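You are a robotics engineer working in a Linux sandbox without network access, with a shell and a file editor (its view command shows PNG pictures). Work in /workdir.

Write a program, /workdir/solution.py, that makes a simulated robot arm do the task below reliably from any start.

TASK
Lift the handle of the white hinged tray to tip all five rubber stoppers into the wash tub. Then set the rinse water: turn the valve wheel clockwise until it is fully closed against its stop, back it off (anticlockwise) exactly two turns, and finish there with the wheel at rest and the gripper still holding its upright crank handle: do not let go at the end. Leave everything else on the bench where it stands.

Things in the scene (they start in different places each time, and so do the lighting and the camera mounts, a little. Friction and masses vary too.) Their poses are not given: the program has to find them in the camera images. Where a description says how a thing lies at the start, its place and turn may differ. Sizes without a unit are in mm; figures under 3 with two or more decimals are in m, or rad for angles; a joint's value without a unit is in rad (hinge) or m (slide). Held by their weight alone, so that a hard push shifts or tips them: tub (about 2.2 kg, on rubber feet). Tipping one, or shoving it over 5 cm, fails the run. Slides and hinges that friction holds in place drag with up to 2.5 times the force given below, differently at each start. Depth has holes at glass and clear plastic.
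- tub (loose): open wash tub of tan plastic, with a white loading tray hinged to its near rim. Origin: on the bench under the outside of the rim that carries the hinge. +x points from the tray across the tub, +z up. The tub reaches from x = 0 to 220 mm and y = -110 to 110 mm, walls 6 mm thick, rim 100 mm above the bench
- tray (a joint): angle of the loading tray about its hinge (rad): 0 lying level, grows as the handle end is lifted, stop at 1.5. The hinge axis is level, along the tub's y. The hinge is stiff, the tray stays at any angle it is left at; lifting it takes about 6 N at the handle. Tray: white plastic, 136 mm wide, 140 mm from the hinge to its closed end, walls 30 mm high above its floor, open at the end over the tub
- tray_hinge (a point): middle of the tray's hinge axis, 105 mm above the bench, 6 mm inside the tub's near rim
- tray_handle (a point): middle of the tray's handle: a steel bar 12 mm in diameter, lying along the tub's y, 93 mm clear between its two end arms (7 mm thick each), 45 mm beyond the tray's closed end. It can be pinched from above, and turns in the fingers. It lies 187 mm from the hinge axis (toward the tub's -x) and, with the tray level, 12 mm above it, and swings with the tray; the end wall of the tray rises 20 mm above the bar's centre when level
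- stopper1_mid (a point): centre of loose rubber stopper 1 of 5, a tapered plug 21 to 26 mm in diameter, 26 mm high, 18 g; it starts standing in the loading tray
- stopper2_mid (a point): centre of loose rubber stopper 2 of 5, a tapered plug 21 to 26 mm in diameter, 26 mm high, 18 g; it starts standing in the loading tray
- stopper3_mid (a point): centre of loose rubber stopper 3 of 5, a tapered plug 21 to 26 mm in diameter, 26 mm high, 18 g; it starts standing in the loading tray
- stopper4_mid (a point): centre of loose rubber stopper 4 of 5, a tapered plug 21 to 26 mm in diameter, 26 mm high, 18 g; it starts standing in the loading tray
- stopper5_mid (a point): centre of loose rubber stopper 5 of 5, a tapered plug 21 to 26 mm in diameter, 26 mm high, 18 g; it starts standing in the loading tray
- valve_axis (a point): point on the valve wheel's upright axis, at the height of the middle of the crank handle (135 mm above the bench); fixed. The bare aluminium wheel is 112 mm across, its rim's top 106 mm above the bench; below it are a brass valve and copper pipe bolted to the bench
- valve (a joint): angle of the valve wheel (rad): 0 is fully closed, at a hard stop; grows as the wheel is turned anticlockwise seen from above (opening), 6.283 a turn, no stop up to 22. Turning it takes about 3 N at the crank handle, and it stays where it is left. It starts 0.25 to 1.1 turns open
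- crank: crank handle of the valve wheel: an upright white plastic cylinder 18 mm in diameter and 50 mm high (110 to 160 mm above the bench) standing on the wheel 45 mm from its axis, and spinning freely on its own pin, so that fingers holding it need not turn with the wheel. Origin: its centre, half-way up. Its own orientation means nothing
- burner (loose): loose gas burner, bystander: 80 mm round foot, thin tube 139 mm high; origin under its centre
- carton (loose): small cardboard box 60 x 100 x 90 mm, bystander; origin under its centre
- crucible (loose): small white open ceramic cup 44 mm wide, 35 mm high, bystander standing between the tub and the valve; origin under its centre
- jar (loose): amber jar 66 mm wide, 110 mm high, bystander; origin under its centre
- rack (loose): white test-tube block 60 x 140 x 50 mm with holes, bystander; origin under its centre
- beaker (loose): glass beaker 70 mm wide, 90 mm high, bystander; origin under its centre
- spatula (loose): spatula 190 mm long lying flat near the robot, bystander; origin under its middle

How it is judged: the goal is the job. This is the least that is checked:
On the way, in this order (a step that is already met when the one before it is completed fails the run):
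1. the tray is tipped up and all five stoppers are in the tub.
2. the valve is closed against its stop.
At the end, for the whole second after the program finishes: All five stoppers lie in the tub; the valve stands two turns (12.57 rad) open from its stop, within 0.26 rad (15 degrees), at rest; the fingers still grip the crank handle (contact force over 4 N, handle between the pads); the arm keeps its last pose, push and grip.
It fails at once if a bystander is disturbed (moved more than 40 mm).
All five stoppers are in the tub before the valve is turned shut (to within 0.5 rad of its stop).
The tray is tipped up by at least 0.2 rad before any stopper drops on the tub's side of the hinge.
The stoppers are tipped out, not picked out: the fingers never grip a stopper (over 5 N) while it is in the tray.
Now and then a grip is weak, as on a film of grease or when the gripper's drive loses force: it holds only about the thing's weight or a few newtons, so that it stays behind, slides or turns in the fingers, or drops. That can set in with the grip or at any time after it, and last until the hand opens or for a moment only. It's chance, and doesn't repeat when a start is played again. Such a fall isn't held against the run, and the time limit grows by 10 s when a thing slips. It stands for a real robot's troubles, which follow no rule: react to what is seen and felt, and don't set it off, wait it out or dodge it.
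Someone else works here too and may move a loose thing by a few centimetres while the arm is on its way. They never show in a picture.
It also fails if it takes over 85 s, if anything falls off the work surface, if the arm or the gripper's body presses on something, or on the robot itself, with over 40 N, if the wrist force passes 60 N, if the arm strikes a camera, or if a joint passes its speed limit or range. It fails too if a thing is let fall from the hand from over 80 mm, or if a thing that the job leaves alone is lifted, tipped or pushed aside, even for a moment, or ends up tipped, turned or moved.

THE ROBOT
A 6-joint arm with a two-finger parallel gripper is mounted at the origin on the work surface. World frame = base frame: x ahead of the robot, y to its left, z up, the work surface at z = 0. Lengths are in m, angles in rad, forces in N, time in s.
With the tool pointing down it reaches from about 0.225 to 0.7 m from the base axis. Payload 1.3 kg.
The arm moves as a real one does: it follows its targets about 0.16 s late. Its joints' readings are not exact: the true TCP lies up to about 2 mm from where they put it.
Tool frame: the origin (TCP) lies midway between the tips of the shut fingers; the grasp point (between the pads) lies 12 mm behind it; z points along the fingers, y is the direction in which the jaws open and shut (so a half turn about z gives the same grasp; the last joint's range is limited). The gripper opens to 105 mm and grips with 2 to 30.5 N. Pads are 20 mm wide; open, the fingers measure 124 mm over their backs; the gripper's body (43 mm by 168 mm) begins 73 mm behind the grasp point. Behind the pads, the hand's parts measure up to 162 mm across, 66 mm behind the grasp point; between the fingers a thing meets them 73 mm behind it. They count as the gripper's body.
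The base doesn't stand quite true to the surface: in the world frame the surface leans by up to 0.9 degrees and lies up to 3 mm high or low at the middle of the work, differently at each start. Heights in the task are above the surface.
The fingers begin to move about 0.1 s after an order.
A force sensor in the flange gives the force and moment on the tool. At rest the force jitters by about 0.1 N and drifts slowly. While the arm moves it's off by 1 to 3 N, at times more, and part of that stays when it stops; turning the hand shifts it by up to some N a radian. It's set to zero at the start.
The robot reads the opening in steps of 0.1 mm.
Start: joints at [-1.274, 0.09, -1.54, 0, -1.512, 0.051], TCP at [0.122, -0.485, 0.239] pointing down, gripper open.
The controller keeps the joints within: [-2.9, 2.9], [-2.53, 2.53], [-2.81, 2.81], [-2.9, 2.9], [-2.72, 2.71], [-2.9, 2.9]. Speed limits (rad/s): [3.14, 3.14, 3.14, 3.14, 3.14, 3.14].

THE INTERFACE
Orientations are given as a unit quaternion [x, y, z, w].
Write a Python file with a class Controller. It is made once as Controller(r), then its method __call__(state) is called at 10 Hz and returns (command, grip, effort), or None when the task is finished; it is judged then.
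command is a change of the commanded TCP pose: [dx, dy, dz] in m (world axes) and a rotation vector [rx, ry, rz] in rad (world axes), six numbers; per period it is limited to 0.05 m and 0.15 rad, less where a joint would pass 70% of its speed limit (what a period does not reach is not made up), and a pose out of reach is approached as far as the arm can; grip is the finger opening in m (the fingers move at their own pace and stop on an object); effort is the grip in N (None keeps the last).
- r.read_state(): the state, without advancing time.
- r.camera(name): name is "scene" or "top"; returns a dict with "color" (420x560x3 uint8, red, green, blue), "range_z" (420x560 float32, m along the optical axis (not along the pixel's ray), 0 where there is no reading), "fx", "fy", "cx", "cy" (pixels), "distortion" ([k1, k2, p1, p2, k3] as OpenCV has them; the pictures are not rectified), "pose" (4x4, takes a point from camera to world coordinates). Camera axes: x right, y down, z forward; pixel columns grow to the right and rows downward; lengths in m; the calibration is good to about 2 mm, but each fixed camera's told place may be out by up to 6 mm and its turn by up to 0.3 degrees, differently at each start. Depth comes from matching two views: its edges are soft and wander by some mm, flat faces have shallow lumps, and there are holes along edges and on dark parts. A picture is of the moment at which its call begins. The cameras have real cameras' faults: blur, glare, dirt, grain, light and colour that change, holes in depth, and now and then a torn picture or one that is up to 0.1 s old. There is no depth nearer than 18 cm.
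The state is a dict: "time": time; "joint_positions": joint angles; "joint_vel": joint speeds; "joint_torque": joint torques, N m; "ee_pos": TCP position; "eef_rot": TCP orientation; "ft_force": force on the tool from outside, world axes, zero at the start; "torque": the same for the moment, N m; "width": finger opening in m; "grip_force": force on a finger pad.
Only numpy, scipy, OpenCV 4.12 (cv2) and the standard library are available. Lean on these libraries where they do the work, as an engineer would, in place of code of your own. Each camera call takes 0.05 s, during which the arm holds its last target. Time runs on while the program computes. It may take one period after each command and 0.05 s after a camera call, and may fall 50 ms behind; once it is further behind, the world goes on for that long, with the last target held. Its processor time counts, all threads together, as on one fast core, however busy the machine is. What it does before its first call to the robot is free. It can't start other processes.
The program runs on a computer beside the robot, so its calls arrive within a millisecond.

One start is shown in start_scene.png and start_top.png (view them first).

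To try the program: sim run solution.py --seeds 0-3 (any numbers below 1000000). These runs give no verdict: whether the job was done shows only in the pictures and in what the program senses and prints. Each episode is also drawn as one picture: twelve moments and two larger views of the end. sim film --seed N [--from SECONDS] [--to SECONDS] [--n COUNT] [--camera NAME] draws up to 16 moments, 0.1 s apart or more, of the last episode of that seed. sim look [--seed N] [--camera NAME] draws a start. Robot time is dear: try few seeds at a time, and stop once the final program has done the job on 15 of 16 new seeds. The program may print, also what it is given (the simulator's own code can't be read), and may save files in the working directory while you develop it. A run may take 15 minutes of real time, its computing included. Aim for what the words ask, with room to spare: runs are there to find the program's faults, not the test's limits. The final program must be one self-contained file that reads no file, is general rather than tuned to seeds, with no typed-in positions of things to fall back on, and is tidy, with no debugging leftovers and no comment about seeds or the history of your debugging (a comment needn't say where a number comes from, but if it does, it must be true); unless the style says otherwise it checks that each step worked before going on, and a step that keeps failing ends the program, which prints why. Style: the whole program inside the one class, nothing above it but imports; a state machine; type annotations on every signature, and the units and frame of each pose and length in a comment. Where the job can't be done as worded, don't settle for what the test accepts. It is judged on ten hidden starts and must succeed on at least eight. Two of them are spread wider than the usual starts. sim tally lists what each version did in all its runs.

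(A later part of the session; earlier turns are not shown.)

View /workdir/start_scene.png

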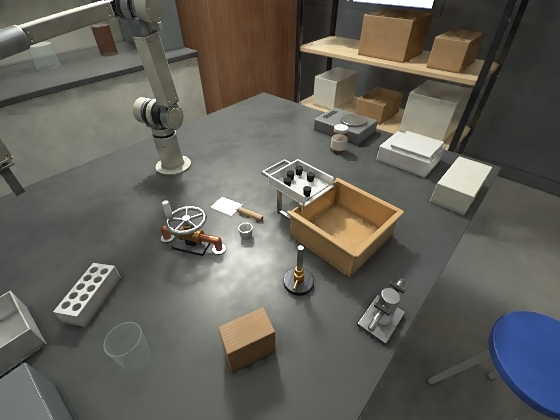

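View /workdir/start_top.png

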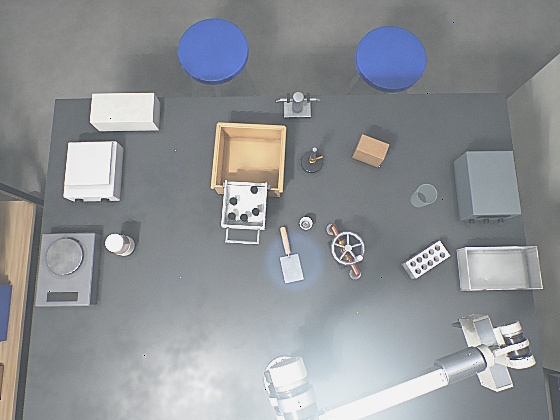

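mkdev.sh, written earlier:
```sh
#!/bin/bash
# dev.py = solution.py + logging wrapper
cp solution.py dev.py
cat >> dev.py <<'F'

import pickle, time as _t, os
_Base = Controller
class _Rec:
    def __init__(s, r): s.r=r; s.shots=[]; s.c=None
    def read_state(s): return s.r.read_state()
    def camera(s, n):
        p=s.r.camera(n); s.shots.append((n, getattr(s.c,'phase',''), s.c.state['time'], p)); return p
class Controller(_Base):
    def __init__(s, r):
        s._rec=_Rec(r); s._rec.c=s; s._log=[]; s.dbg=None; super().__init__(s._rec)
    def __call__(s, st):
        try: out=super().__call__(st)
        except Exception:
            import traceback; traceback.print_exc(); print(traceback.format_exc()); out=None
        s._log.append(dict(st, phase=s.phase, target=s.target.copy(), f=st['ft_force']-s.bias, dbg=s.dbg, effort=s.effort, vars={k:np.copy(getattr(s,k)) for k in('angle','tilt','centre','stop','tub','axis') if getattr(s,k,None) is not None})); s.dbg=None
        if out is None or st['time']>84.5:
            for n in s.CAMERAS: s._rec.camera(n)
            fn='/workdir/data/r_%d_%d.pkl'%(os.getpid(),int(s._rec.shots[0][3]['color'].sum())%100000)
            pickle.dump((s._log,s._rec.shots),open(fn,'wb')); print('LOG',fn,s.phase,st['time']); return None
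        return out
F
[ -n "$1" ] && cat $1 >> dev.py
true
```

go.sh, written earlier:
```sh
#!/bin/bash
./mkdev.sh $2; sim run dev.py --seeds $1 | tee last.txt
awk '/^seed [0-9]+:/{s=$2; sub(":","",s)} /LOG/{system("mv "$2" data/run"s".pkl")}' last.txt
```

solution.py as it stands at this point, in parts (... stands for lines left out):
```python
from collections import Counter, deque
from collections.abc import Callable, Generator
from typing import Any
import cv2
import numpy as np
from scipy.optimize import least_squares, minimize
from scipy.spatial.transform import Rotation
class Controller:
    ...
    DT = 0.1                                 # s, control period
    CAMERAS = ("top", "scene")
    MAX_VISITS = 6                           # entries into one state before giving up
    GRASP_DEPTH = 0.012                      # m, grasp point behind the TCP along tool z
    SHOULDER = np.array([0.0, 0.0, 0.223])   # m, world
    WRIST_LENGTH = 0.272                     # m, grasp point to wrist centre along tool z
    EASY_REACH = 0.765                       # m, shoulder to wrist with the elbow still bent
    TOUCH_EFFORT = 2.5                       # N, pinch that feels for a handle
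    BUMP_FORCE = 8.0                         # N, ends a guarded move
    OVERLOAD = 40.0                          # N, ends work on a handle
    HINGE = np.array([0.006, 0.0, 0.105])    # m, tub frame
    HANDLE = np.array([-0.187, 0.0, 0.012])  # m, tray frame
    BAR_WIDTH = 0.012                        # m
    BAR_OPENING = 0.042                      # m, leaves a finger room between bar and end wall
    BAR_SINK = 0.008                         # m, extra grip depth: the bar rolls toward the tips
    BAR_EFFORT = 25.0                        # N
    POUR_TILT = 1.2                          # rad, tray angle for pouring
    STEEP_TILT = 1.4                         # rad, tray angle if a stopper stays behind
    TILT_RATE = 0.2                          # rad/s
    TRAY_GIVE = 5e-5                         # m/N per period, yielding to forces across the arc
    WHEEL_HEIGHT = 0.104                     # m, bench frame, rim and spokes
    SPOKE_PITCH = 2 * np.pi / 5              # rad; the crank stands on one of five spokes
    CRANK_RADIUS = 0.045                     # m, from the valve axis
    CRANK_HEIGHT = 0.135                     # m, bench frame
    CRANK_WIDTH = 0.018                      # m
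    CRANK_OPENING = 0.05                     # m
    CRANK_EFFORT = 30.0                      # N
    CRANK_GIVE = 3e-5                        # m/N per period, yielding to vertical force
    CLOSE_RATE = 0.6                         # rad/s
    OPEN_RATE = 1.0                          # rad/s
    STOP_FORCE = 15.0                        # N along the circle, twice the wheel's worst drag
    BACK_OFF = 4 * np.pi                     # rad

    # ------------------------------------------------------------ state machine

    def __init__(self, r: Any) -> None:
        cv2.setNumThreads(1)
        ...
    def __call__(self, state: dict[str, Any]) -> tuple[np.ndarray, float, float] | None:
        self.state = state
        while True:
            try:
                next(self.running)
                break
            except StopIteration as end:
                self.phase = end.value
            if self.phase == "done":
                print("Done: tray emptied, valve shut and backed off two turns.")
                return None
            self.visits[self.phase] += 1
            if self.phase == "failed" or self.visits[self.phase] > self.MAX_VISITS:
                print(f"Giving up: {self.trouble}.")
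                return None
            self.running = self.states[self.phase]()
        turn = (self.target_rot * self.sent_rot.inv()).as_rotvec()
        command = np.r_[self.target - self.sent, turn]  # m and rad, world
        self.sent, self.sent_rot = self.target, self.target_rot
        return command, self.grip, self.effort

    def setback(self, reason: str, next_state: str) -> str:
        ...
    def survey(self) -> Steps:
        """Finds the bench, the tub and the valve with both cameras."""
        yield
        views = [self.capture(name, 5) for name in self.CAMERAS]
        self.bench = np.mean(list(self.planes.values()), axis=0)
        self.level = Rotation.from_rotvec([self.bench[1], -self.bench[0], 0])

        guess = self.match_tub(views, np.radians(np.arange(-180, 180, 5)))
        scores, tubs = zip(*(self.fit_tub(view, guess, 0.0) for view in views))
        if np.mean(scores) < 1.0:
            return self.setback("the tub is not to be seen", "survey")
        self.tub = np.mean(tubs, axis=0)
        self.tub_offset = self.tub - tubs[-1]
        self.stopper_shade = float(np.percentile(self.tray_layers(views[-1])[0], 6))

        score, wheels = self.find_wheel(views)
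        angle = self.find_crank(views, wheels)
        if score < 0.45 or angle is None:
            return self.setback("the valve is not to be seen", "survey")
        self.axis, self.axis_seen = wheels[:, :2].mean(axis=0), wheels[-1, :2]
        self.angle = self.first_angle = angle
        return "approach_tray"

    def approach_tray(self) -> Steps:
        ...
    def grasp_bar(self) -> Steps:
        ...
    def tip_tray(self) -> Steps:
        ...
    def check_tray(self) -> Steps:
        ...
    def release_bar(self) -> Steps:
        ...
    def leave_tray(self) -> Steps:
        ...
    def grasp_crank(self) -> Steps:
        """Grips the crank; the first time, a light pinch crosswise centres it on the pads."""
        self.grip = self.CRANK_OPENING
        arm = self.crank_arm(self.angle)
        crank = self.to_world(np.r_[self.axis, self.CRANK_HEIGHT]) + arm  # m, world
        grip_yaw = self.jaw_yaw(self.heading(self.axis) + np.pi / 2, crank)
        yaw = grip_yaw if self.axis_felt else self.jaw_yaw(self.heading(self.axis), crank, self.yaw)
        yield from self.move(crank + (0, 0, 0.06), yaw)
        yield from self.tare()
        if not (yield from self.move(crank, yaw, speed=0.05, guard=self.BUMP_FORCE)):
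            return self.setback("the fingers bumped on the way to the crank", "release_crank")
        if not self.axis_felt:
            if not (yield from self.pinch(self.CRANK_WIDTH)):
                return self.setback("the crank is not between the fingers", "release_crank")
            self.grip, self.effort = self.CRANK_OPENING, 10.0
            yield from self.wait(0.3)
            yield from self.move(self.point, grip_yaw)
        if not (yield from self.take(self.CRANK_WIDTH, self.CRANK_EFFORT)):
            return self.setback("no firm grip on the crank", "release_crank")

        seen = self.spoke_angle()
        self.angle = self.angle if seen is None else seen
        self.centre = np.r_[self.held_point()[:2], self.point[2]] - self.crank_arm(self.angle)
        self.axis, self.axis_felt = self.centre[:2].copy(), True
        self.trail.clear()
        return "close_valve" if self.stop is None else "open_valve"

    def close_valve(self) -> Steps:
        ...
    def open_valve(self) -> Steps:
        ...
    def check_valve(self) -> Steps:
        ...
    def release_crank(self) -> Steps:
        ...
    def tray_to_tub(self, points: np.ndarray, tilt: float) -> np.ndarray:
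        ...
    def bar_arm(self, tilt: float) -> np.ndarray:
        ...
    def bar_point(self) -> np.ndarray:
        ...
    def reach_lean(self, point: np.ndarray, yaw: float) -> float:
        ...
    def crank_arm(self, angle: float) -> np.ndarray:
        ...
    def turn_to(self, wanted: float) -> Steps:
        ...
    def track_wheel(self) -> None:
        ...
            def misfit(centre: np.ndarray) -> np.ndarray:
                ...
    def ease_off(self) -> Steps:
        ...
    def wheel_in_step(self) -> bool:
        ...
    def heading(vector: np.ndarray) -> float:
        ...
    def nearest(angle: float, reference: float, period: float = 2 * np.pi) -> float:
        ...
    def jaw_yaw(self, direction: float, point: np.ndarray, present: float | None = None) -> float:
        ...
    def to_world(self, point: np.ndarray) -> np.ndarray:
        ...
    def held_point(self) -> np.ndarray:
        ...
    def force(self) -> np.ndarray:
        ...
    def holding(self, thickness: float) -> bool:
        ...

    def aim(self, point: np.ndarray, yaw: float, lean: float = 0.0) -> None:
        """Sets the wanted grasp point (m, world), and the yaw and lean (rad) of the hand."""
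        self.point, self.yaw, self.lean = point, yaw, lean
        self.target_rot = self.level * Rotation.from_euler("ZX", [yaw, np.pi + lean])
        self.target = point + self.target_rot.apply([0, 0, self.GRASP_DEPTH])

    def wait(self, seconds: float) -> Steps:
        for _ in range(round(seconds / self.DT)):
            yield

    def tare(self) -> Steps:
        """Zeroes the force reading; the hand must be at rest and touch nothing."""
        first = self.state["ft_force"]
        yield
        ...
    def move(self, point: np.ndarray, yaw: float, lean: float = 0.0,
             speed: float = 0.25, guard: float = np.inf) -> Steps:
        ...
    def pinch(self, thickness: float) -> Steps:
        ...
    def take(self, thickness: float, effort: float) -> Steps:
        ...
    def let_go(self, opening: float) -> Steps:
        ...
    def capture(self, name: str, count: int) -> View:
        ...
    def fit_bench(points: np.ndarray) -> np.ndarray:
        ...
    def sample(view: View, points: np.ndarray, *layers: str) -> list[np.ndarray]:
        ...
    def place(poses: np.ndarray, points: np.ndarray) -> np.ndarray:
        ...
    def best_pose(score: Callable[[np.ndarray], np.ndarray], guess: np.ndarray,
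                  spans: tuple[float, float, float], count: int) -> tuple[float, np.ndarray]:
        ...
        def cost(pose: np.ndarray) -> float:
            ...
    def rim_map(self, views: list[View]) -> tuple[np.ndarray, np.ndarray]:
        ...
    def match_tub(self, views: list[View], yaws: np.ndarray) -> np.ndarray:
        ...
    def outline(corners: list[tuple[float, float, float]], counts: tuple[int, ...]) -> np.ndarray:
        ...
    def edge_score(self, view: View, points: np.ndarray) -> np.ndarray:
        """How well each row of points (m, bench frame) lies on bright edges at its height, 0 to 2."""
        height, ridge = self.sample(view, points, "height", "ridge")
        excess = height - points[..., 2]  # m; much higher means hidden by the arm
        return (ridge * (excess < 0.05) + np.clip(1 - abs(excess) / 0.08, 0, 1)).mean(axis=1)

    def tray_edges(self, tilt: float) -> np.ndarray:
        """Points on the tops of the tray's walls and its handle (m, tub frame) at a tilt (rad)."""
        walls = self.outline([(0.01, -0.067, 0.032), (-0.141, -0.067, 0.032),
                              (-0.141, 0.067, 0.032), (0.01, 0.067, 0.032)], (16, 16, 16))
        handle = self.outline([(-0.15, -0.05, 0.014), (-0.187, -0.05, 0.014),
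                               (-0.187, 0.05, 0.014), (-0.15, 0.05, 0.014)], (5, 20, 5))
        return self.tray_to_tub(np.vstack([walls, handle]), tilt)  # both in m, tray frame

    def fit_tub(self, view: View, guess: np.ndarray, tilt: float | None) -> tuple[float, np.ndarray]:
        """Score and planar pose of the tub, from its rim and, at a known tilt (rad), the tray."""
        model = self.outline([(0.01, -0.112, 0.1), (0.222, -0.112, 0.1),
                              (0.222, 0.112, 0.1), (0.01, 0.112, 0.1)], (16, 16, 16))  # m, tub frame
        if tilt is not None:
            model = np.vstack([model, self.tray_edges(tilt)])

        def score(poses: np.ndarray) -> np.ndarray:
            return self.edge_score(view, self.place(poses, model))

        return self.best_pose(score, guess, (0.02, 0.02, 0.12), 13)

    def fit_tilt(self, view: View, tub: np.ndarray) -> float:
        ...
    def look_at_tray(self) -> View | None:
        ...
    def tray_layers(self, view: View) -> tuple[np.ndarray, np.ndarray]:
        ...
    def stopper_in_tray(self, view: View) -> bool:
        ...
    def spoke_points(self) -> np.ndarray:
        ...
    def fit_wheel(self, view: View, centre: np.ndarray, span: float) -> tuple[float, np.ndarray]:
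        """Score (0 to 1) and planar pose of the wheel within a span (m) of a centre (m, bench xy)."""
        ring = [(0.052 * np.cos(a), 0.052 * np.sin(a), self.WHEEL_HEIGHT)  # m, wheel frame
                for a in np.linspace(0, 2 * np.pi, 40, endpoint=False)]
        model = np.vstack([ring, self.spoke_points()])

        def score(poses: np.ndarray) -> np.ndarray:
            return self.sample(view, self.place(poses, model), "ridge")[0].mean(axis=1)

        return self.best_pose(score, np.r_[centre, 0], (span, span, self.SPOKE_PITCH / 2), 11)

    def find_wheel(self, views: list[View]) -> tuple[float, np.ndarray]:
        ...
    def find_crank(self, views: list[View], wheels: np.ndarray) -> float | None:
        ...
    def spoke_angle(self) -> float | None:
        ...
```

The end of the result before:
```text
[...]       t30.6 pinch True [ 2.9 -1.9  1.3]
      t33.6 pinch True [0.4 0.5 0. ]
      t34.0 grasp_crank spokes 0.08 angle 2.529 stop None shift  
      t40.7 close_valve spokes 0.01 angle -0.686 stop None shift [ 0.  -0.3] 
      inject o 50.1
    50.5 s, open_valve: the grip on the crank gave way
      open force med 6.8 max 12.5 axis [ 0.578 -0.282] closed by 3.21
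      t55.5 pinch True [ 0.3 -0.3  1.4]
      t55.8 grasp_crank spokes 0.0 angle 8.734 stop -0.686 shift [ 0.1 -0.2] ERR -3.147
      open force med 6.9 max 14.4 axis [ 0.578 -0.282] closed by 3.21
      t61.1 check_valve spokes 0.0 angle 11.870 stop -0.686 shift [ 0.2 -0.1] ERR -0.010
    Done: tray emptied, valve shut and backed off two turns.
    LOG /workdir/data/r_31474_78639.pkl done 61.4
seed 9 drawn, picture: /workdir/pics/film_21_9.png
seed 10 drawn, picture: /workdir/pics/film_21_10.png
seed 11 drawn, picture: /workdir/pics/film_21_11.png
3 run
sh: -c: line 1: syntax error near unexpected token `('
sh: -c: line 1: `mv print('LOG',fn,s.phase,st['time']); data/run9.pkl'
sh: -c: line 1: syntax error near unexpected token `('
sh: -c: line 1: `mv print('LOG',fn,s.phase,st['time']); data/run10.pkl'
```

```bash
cd /workdir; rm -f data/r_*; sed -i 's/pickle.dump((s._log,s._rec.shots),/pickle.dump((s._log,s._rec.shots[:25]+s._rec.shots[25:][-5:]),/' mkdev.sh; sed -i 's#/LOG/#/^ *LOG /#' go.sh
python3 - <<'E'
s=open('solution.py').read()
s=s.replace("if score < 0.45 or","if score < 0.35 or")
s=s.replace('''                print("Done: tray emptied, valve shut and backed off two turns.")
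''','''                turns = (self.angle - self.stop) / (2 * np.pi)
                print(f"Done: tray emptied, valve shut and backed off {turns:.3f} turns.")
''')
s=s.replace('''        yaw = grip_yaw if self.axis_felt else self.jaw_yaw(self.heading(self.axis), crank, self.yaw)
''','''        cross_yaw = self.jaw_yaw(self.heading(self.axis), crank, self.yaw)
        yaw = grip_yaw if self.axis_felt else cross_yaw
''')
s=s.replace('"""How well each row of points (m, bench frame) lies on bright edges at its height, 0 to 2."""','"""How well each row of points (m, bench frame) lies on bright edges at its height."""')
s=s.replace('''    def fit_tub(self, view: View, guess: np.ndarray, tilt: float | None) -> tuple[float, np.ndarray]:
        """Score and planar pose of the tub, from its rim and, at a known tilt (rad), the tray."""
        model = self.outline([(0.01, -0.112, 0.1), (0.222, -0.112, 0.1),
                              (0.222, 0.112, 0.1), (0.01, 0.112, 0.1)], (16, 16, 16))  # m, tub frame
''','''    def fit_tub(self, view: View, guess: np.ndarray,
                tilt: float | None) -> tuple[float, np.ndarray]:
        """Score (up to 2) and planar pose of the tub, from its rim and, at a tilt (rad), its tray."""
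        model = self.outline([(0.01, -0.112, 0.1), (0.222, -0.112, 0.1),  # m, tub frame
                              (0.222, 0.112, 0.1), (0.01, 0.112, 0.1)], (16, 16, 16))
'''.replace("Score (up to 2) and planar pose of the tub, from its rim and, at a tilt (rad), its tray.","Score (up to 2) and planar pose of the tub; given a tilt (rad), the tray counts too."))
s=s.replace('"""Score (0 to 1) and planar pose of the wheel within a span (m) of a centre (m, bench xy)."""','"""Score (up to 1) and planar pose of the wheel, a span (m) round a centre (m, bench xy)."""')
s=s.replace("    STOP_FORCE = 15.0                        # N along the circle, twice the wheel's worst drag","    STOP_FORCE = 15.0                        # N along the circle, twice the wheel's top drag")
s=s.replace("rad/s\n    TRAY_GIVE","rad/s\n    TRAY_GIVE")
s=s.replace('''    def wait(self, seconds: float) -> Steps:
''','''    def wait(self, seconds: float) -> Steps:
        """Holds the present targets."""
''')
open('solution.py','w').write(s)
E
awk 'length>100{print FILENAME": "FNR": "length}' solution.py
cat spy.py > fault.py; cat >> fault.py <<'E'

_Spy = Controller
class Controller(_Spy):
    EASY_REACH=0.66
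    def survey(s):
        out=yield from super().survey(); s.tub=s.tub+(np.array([.035,-.025,.12]) if int(s.tub[1]*1e4)%2 else np.array([-.03,.035,-.15])); return out
    def leave_tray(s):
        print('  lean',round(s.lean,2),'tool z',Rotation.from_quat(s.state['eef_rot']).apply([0,0,1]).round(2),s.state['joint_positions'].round(2)); return (yield from super().leave_tray())
E
./go.sh 12-13 fault.py
```

```text
seed 12: ran (56.23 s, 0.23 s of it while the program computed)
  peaks (forces smoothed over 0.04 s; joint_speed as a share of its limit): {'wrist_N': 17.36, 'joint_speed': 0.39}
  printed:
      t5.9 approach_tray look [ 0.588  0.311 -0.05 ] [ -33.9   24.2 -127.9] tilt 0.00->0.00
    5.9 s, approach_tray: the tray's handle has moved
      t6.9 approach_tray look [ 0.554  0.335 -0.178] [-1.   0.4 11. ] tilt 0.00->0.00
      t10.2 pinch True [-3.9  0.4 -0.6]
      tip force med 10.0 max 11.5
      radius [187. 189. 188. 189. 190. 190. 190. 191. 191. 191.]
      t17.3 check_tray look [ 0.553  0.336 -0.167] [-0.  -0.2  5.2] tilt 1.20->1.13
      lean -0.09 tool z [ 0.1  -0.02 -0.99] [ 0.68  0.36 -1.2  -0.08 -1.52 -0.72]
      t25.9 pinch True [-1.8  0.9 -1.1]
      t28.9 pinch True [-1.  -1.8  1.3]
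      t29.2 grasp_crank spokes -0.01 angle 5.076 stop None shift  
      t40.2 close_valve spokes -0.03 angle -0.759 stop None shift [-0.9 -0.3] 
      open force med 6.3 max 14.9 axis [ 0.424 -0.36 ] closed by 5.83
      t54.6 check_valve spokes -0.02 angle 11.801 stop -0.759 shift [-0.9 -0.3] ERR -0.007
    Done: tray emptied, valve shut and backed off 1.999 turns.
    LOG /workdir/data/r_7996_12001.pkl done 54.825
seed 13: ran (49.38 s, 0.18 s of it while the program computed)
  peaks (forces smoothed over 0.04 s; joint_speed as a share of its limit): {'wrist_N': 19.26, 'joint_speed': 0.39}
  printed:
      t5.9 approach_tray look [ 0.535  0.224 -0.275] [ 30.1 -35.1 152.6] tilt 0.00->0.00
    5.9 s, approach_tray: the tray's handle has moved
      t7.0 approach_tray look [ 0.565  0.189 -0.123] [-0.1 -0.   0.8] tilt 0.00->0.00
      t10.6 pinch True [-2.8 -0.9 -1. ]
      tip force med 7.7 max 10.8
      radius [187. 189. 187. 188. 189. 189. 190. 190. 191. 192.]
      t17.7 check_tray look [ 0.565  0.189 -0.122] [-3.   3.6 -2.2] tilt 1.20->1.18
      lean -0.0 tool z [ 0.    0.01 -1.  ] [ 0.4   0.24 -1.3   0.01 -1.6  -1.04]
      t24.4 pinch True [ 0.1 -0.6  1.3]
      t28.2 pinch True [-1.1 -2.3  0.2]
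      t28.5 grasp_crank spokes -0.02 angle 1.843 stop None shift  
      t33.8 close_valve spokes -0.01 angle -0.585 stop None shift [-0.  -0.2] 
      open force med 6.4 max 12.2 axis [ 0.48  -0.216] closed by 2.43
      t47.7 check_valve spokes -0.02 angle 12.003 stop -0.585 shift [-0.1 -0.1] ERR 0.021
    Done: tray emptied, valve shut and backed off 2.003 turns.
    LOG /workdir/data/r_7997_85911.pkl done 47.9833
seed 12 drawn, picture: /workdir/pics/film_23_12.png
seed 13 drawn, picture: /workdir/pics/film_23_13.png
2 run
```

```bash
cd /workdir; cat > mont.py <<'E'
import re,sys,cv2,numpy as np
t=open(sys.argv[1]).read(); ims=[]
for s,f in re.findall(r'seed (\d+) drawn, picture: (\S+)',t):
    im=cv2.imread(f); a=im[675+90:675+270,150:450]; b=im[675+170:675+350,600+150:600+500]
    c=cv2.resize(np.hstack([a,b]),None,fx=1.5,fy=1.5,interpolation=cv2.INTER_CUBIC); cv2.putText(c,s,(5,22),0,.8,(0,255,255),2); ims.append(c)
cv2.imwrite('pics/m.png',np.vstack([np.hstack(ims[i:i+2]) for i in range(0,len(ims),2)]))
E
sim run solution.py --seeds 100-107 | tee b1.txt; python3 mont.py b1.txt
```

View /workdir/pics/m.png

```text
seed 100: ran (54.19 s, 0.19 s of it while the program computed)
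  peaks (forces smoothed over 0.04 s; joint_speed as a share of its limit): {'wrist_N': 21.39, 'joint_speed': 0.39}
  printed:
    15.5 s, check_tray: a stopper is still in the tray
    Done: tray emptied, valve shut and backed off 1.998 turns.
seed 101: ran (48.49 s, 0.24 s of it while the program computed)
  peaks (forces smoothed over 0.04 s; joint_speed as a share of its limit): {'wrist_N': 15.59, 'joint_speed': 0.39}
  printed:
    Done: tray emptied, valve shut and backed off 1.999 turns.
seed 102: ran (48.3 s, 0.25 s of it while the program computed)
  peaks (forces smoothed over 0.04 s; joint_speed as a share of its limit): {'wrist_N': 17.43, 'joint_speed': 0.39}
  printed:
    Done: tray emptied, valve shut and backed off 1.999 turns.
seed 103: ran (45.28 s, 0.23 s of it while the program computed)
  peaks (forces smoothed over 0.04 s; joint_speed as a share of its limit): {'wrist_N': 17.41, 'joint_speed': 0.39}
  printed:
    Done: tray emptied, valve shut and backed off 1.998 turns.
seed 104: ran (52.02 s, 0.17 s of it while the program computed)
  peaks (forces smoothed over 0.04 s; joint_speed as a share of its limit): {'wrist_N': 19.19, 'joint_speed': 0.39}
  printed:
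    Done: tray emptied, valve shut and backed off 1.998 turns.
seed 105: ran (53.63 s, 0.18 s of it while the program computed)
  peaks (forces smoothed over 0.04 s; joint_speed as a share of its limit): {'wrist_N': 18.7, 'joint_speed': 0.39}
  printed:
    Done: tray emptied, valve shut and backed off 2.004 turns.
seed 106: ran (52.93 s, 0.18 s of it while the program computed)
  peaks (forces smoothed over 0.04 s; joint_speed as a share of its limit): {'wrist_N': 26.97, 'joint_speed': 0.39}
  printed:
    Done: tray emptied, valve shut and backed off 1.999 turns.
seed 107: ran (48.83 s, 0.17 s of it while the program computed)
  peaks (forces smoothed over 0.04 s; joint_speed as a share of its limit): {'wrist_N': 19.71, 'joint_speed': 0.39}
  printed:
    Done: tray emptied, valve shut and backed off 1.998 turns.
seed 100 drawn, picture: /workdir/pics/film_31_100.png
seed 101 drawn, picture: /workdir/pics/film_31_101.png
seed 102 drawn, picture: /workdir/pics/film_31_102.png
seed 103 drawn, picture: /workdir/pics/film_31_103.png
seed 104 drawn, picture: /workdir/pics/film_31_104.png
seed 105 drawn, picture: /workdir/pics/film_31_105.png
seed 106 drawn, picture: /workdir/pics/film_31_106.png
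seed 107 drawn, picture: /workdir/pics/film_31_107.png
8 run
```

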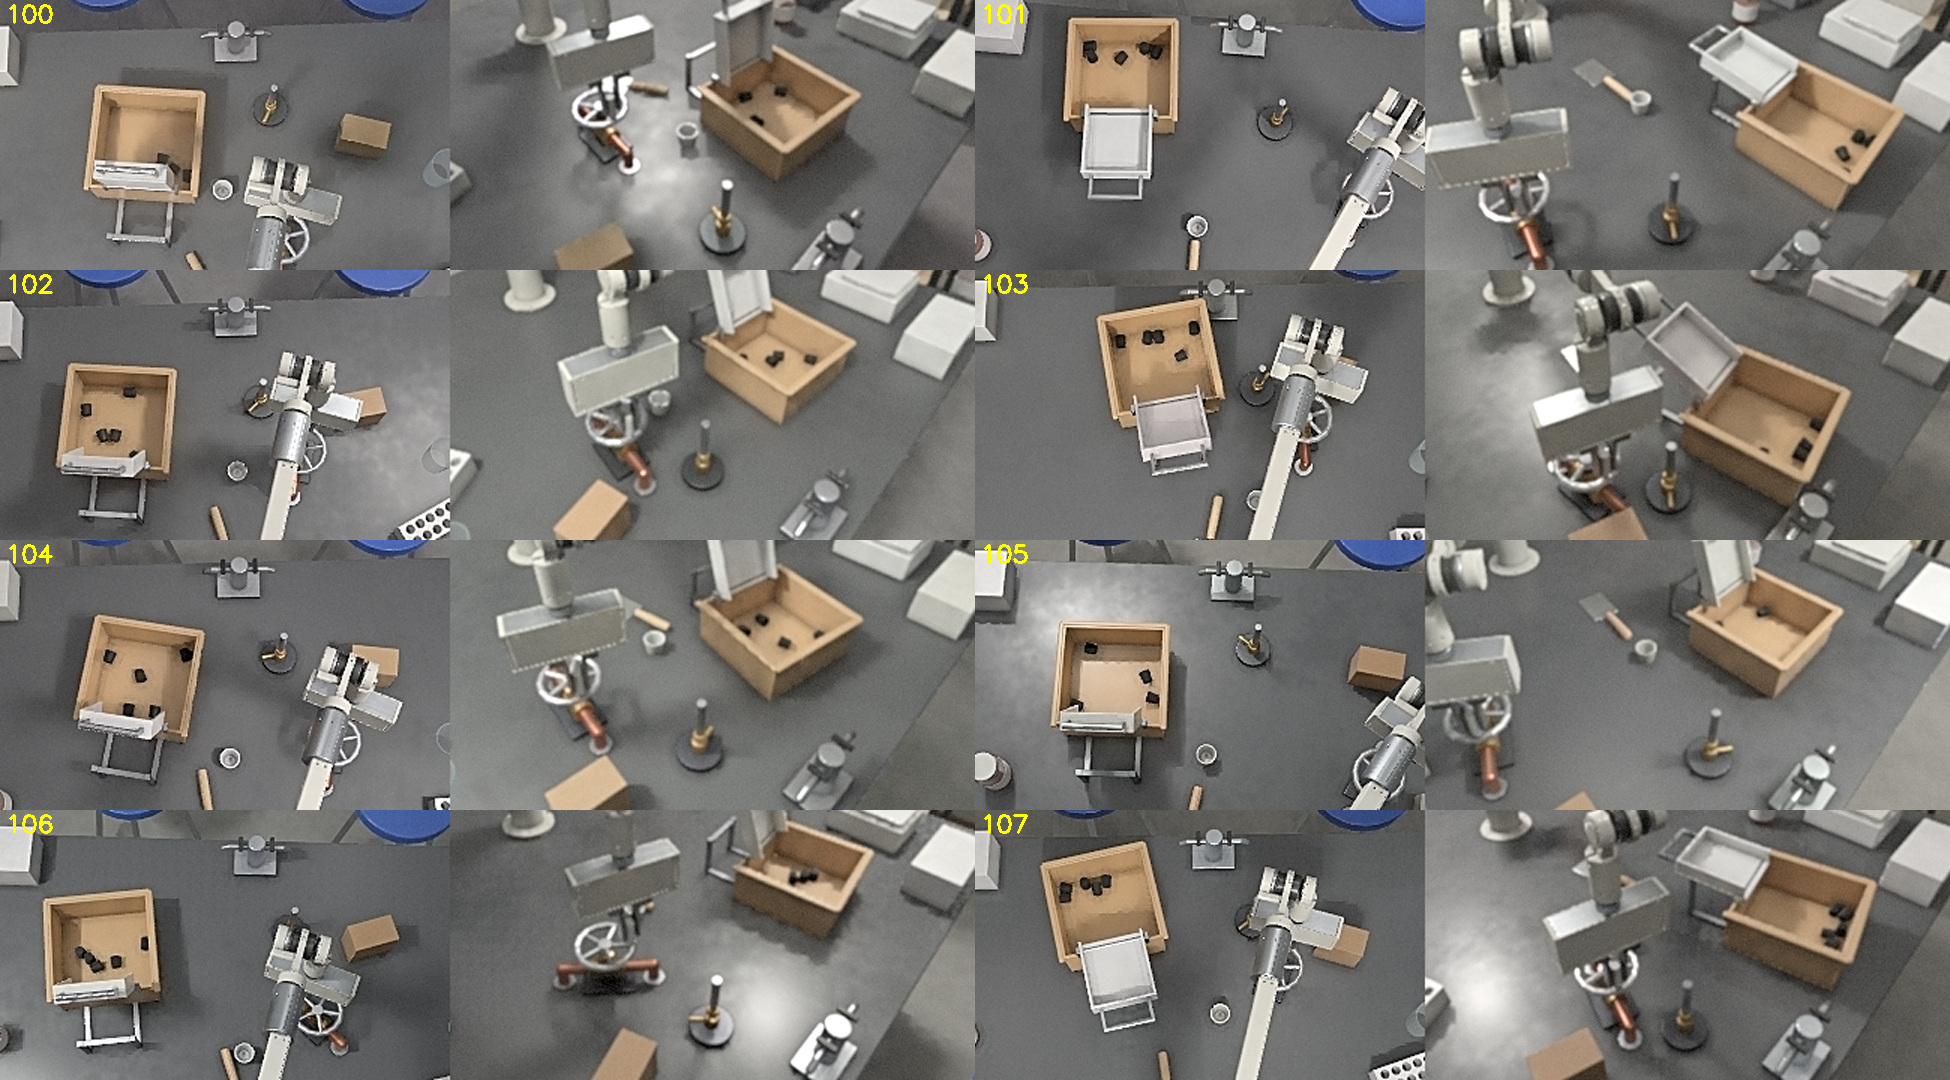

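```bash
cd /workdir; sim film --seed 101 --from 8.5 --to 19 --n 12; sim film --seed 103 --from 8.5 --to 19 --n 12;  sim film --seed 100 --from 8.5 --to 19 --n 12
```

```text
picture: /workdir/pics/part_2_101.png
picture: /workdir/pics/part_3_103.png
picture: /workdir/pics/part_4_100.png
```

View /workdir/pics/part_2_101.png

View /workdir/pics/part_3_103.png

View /workdir/pics/part_4_100.png

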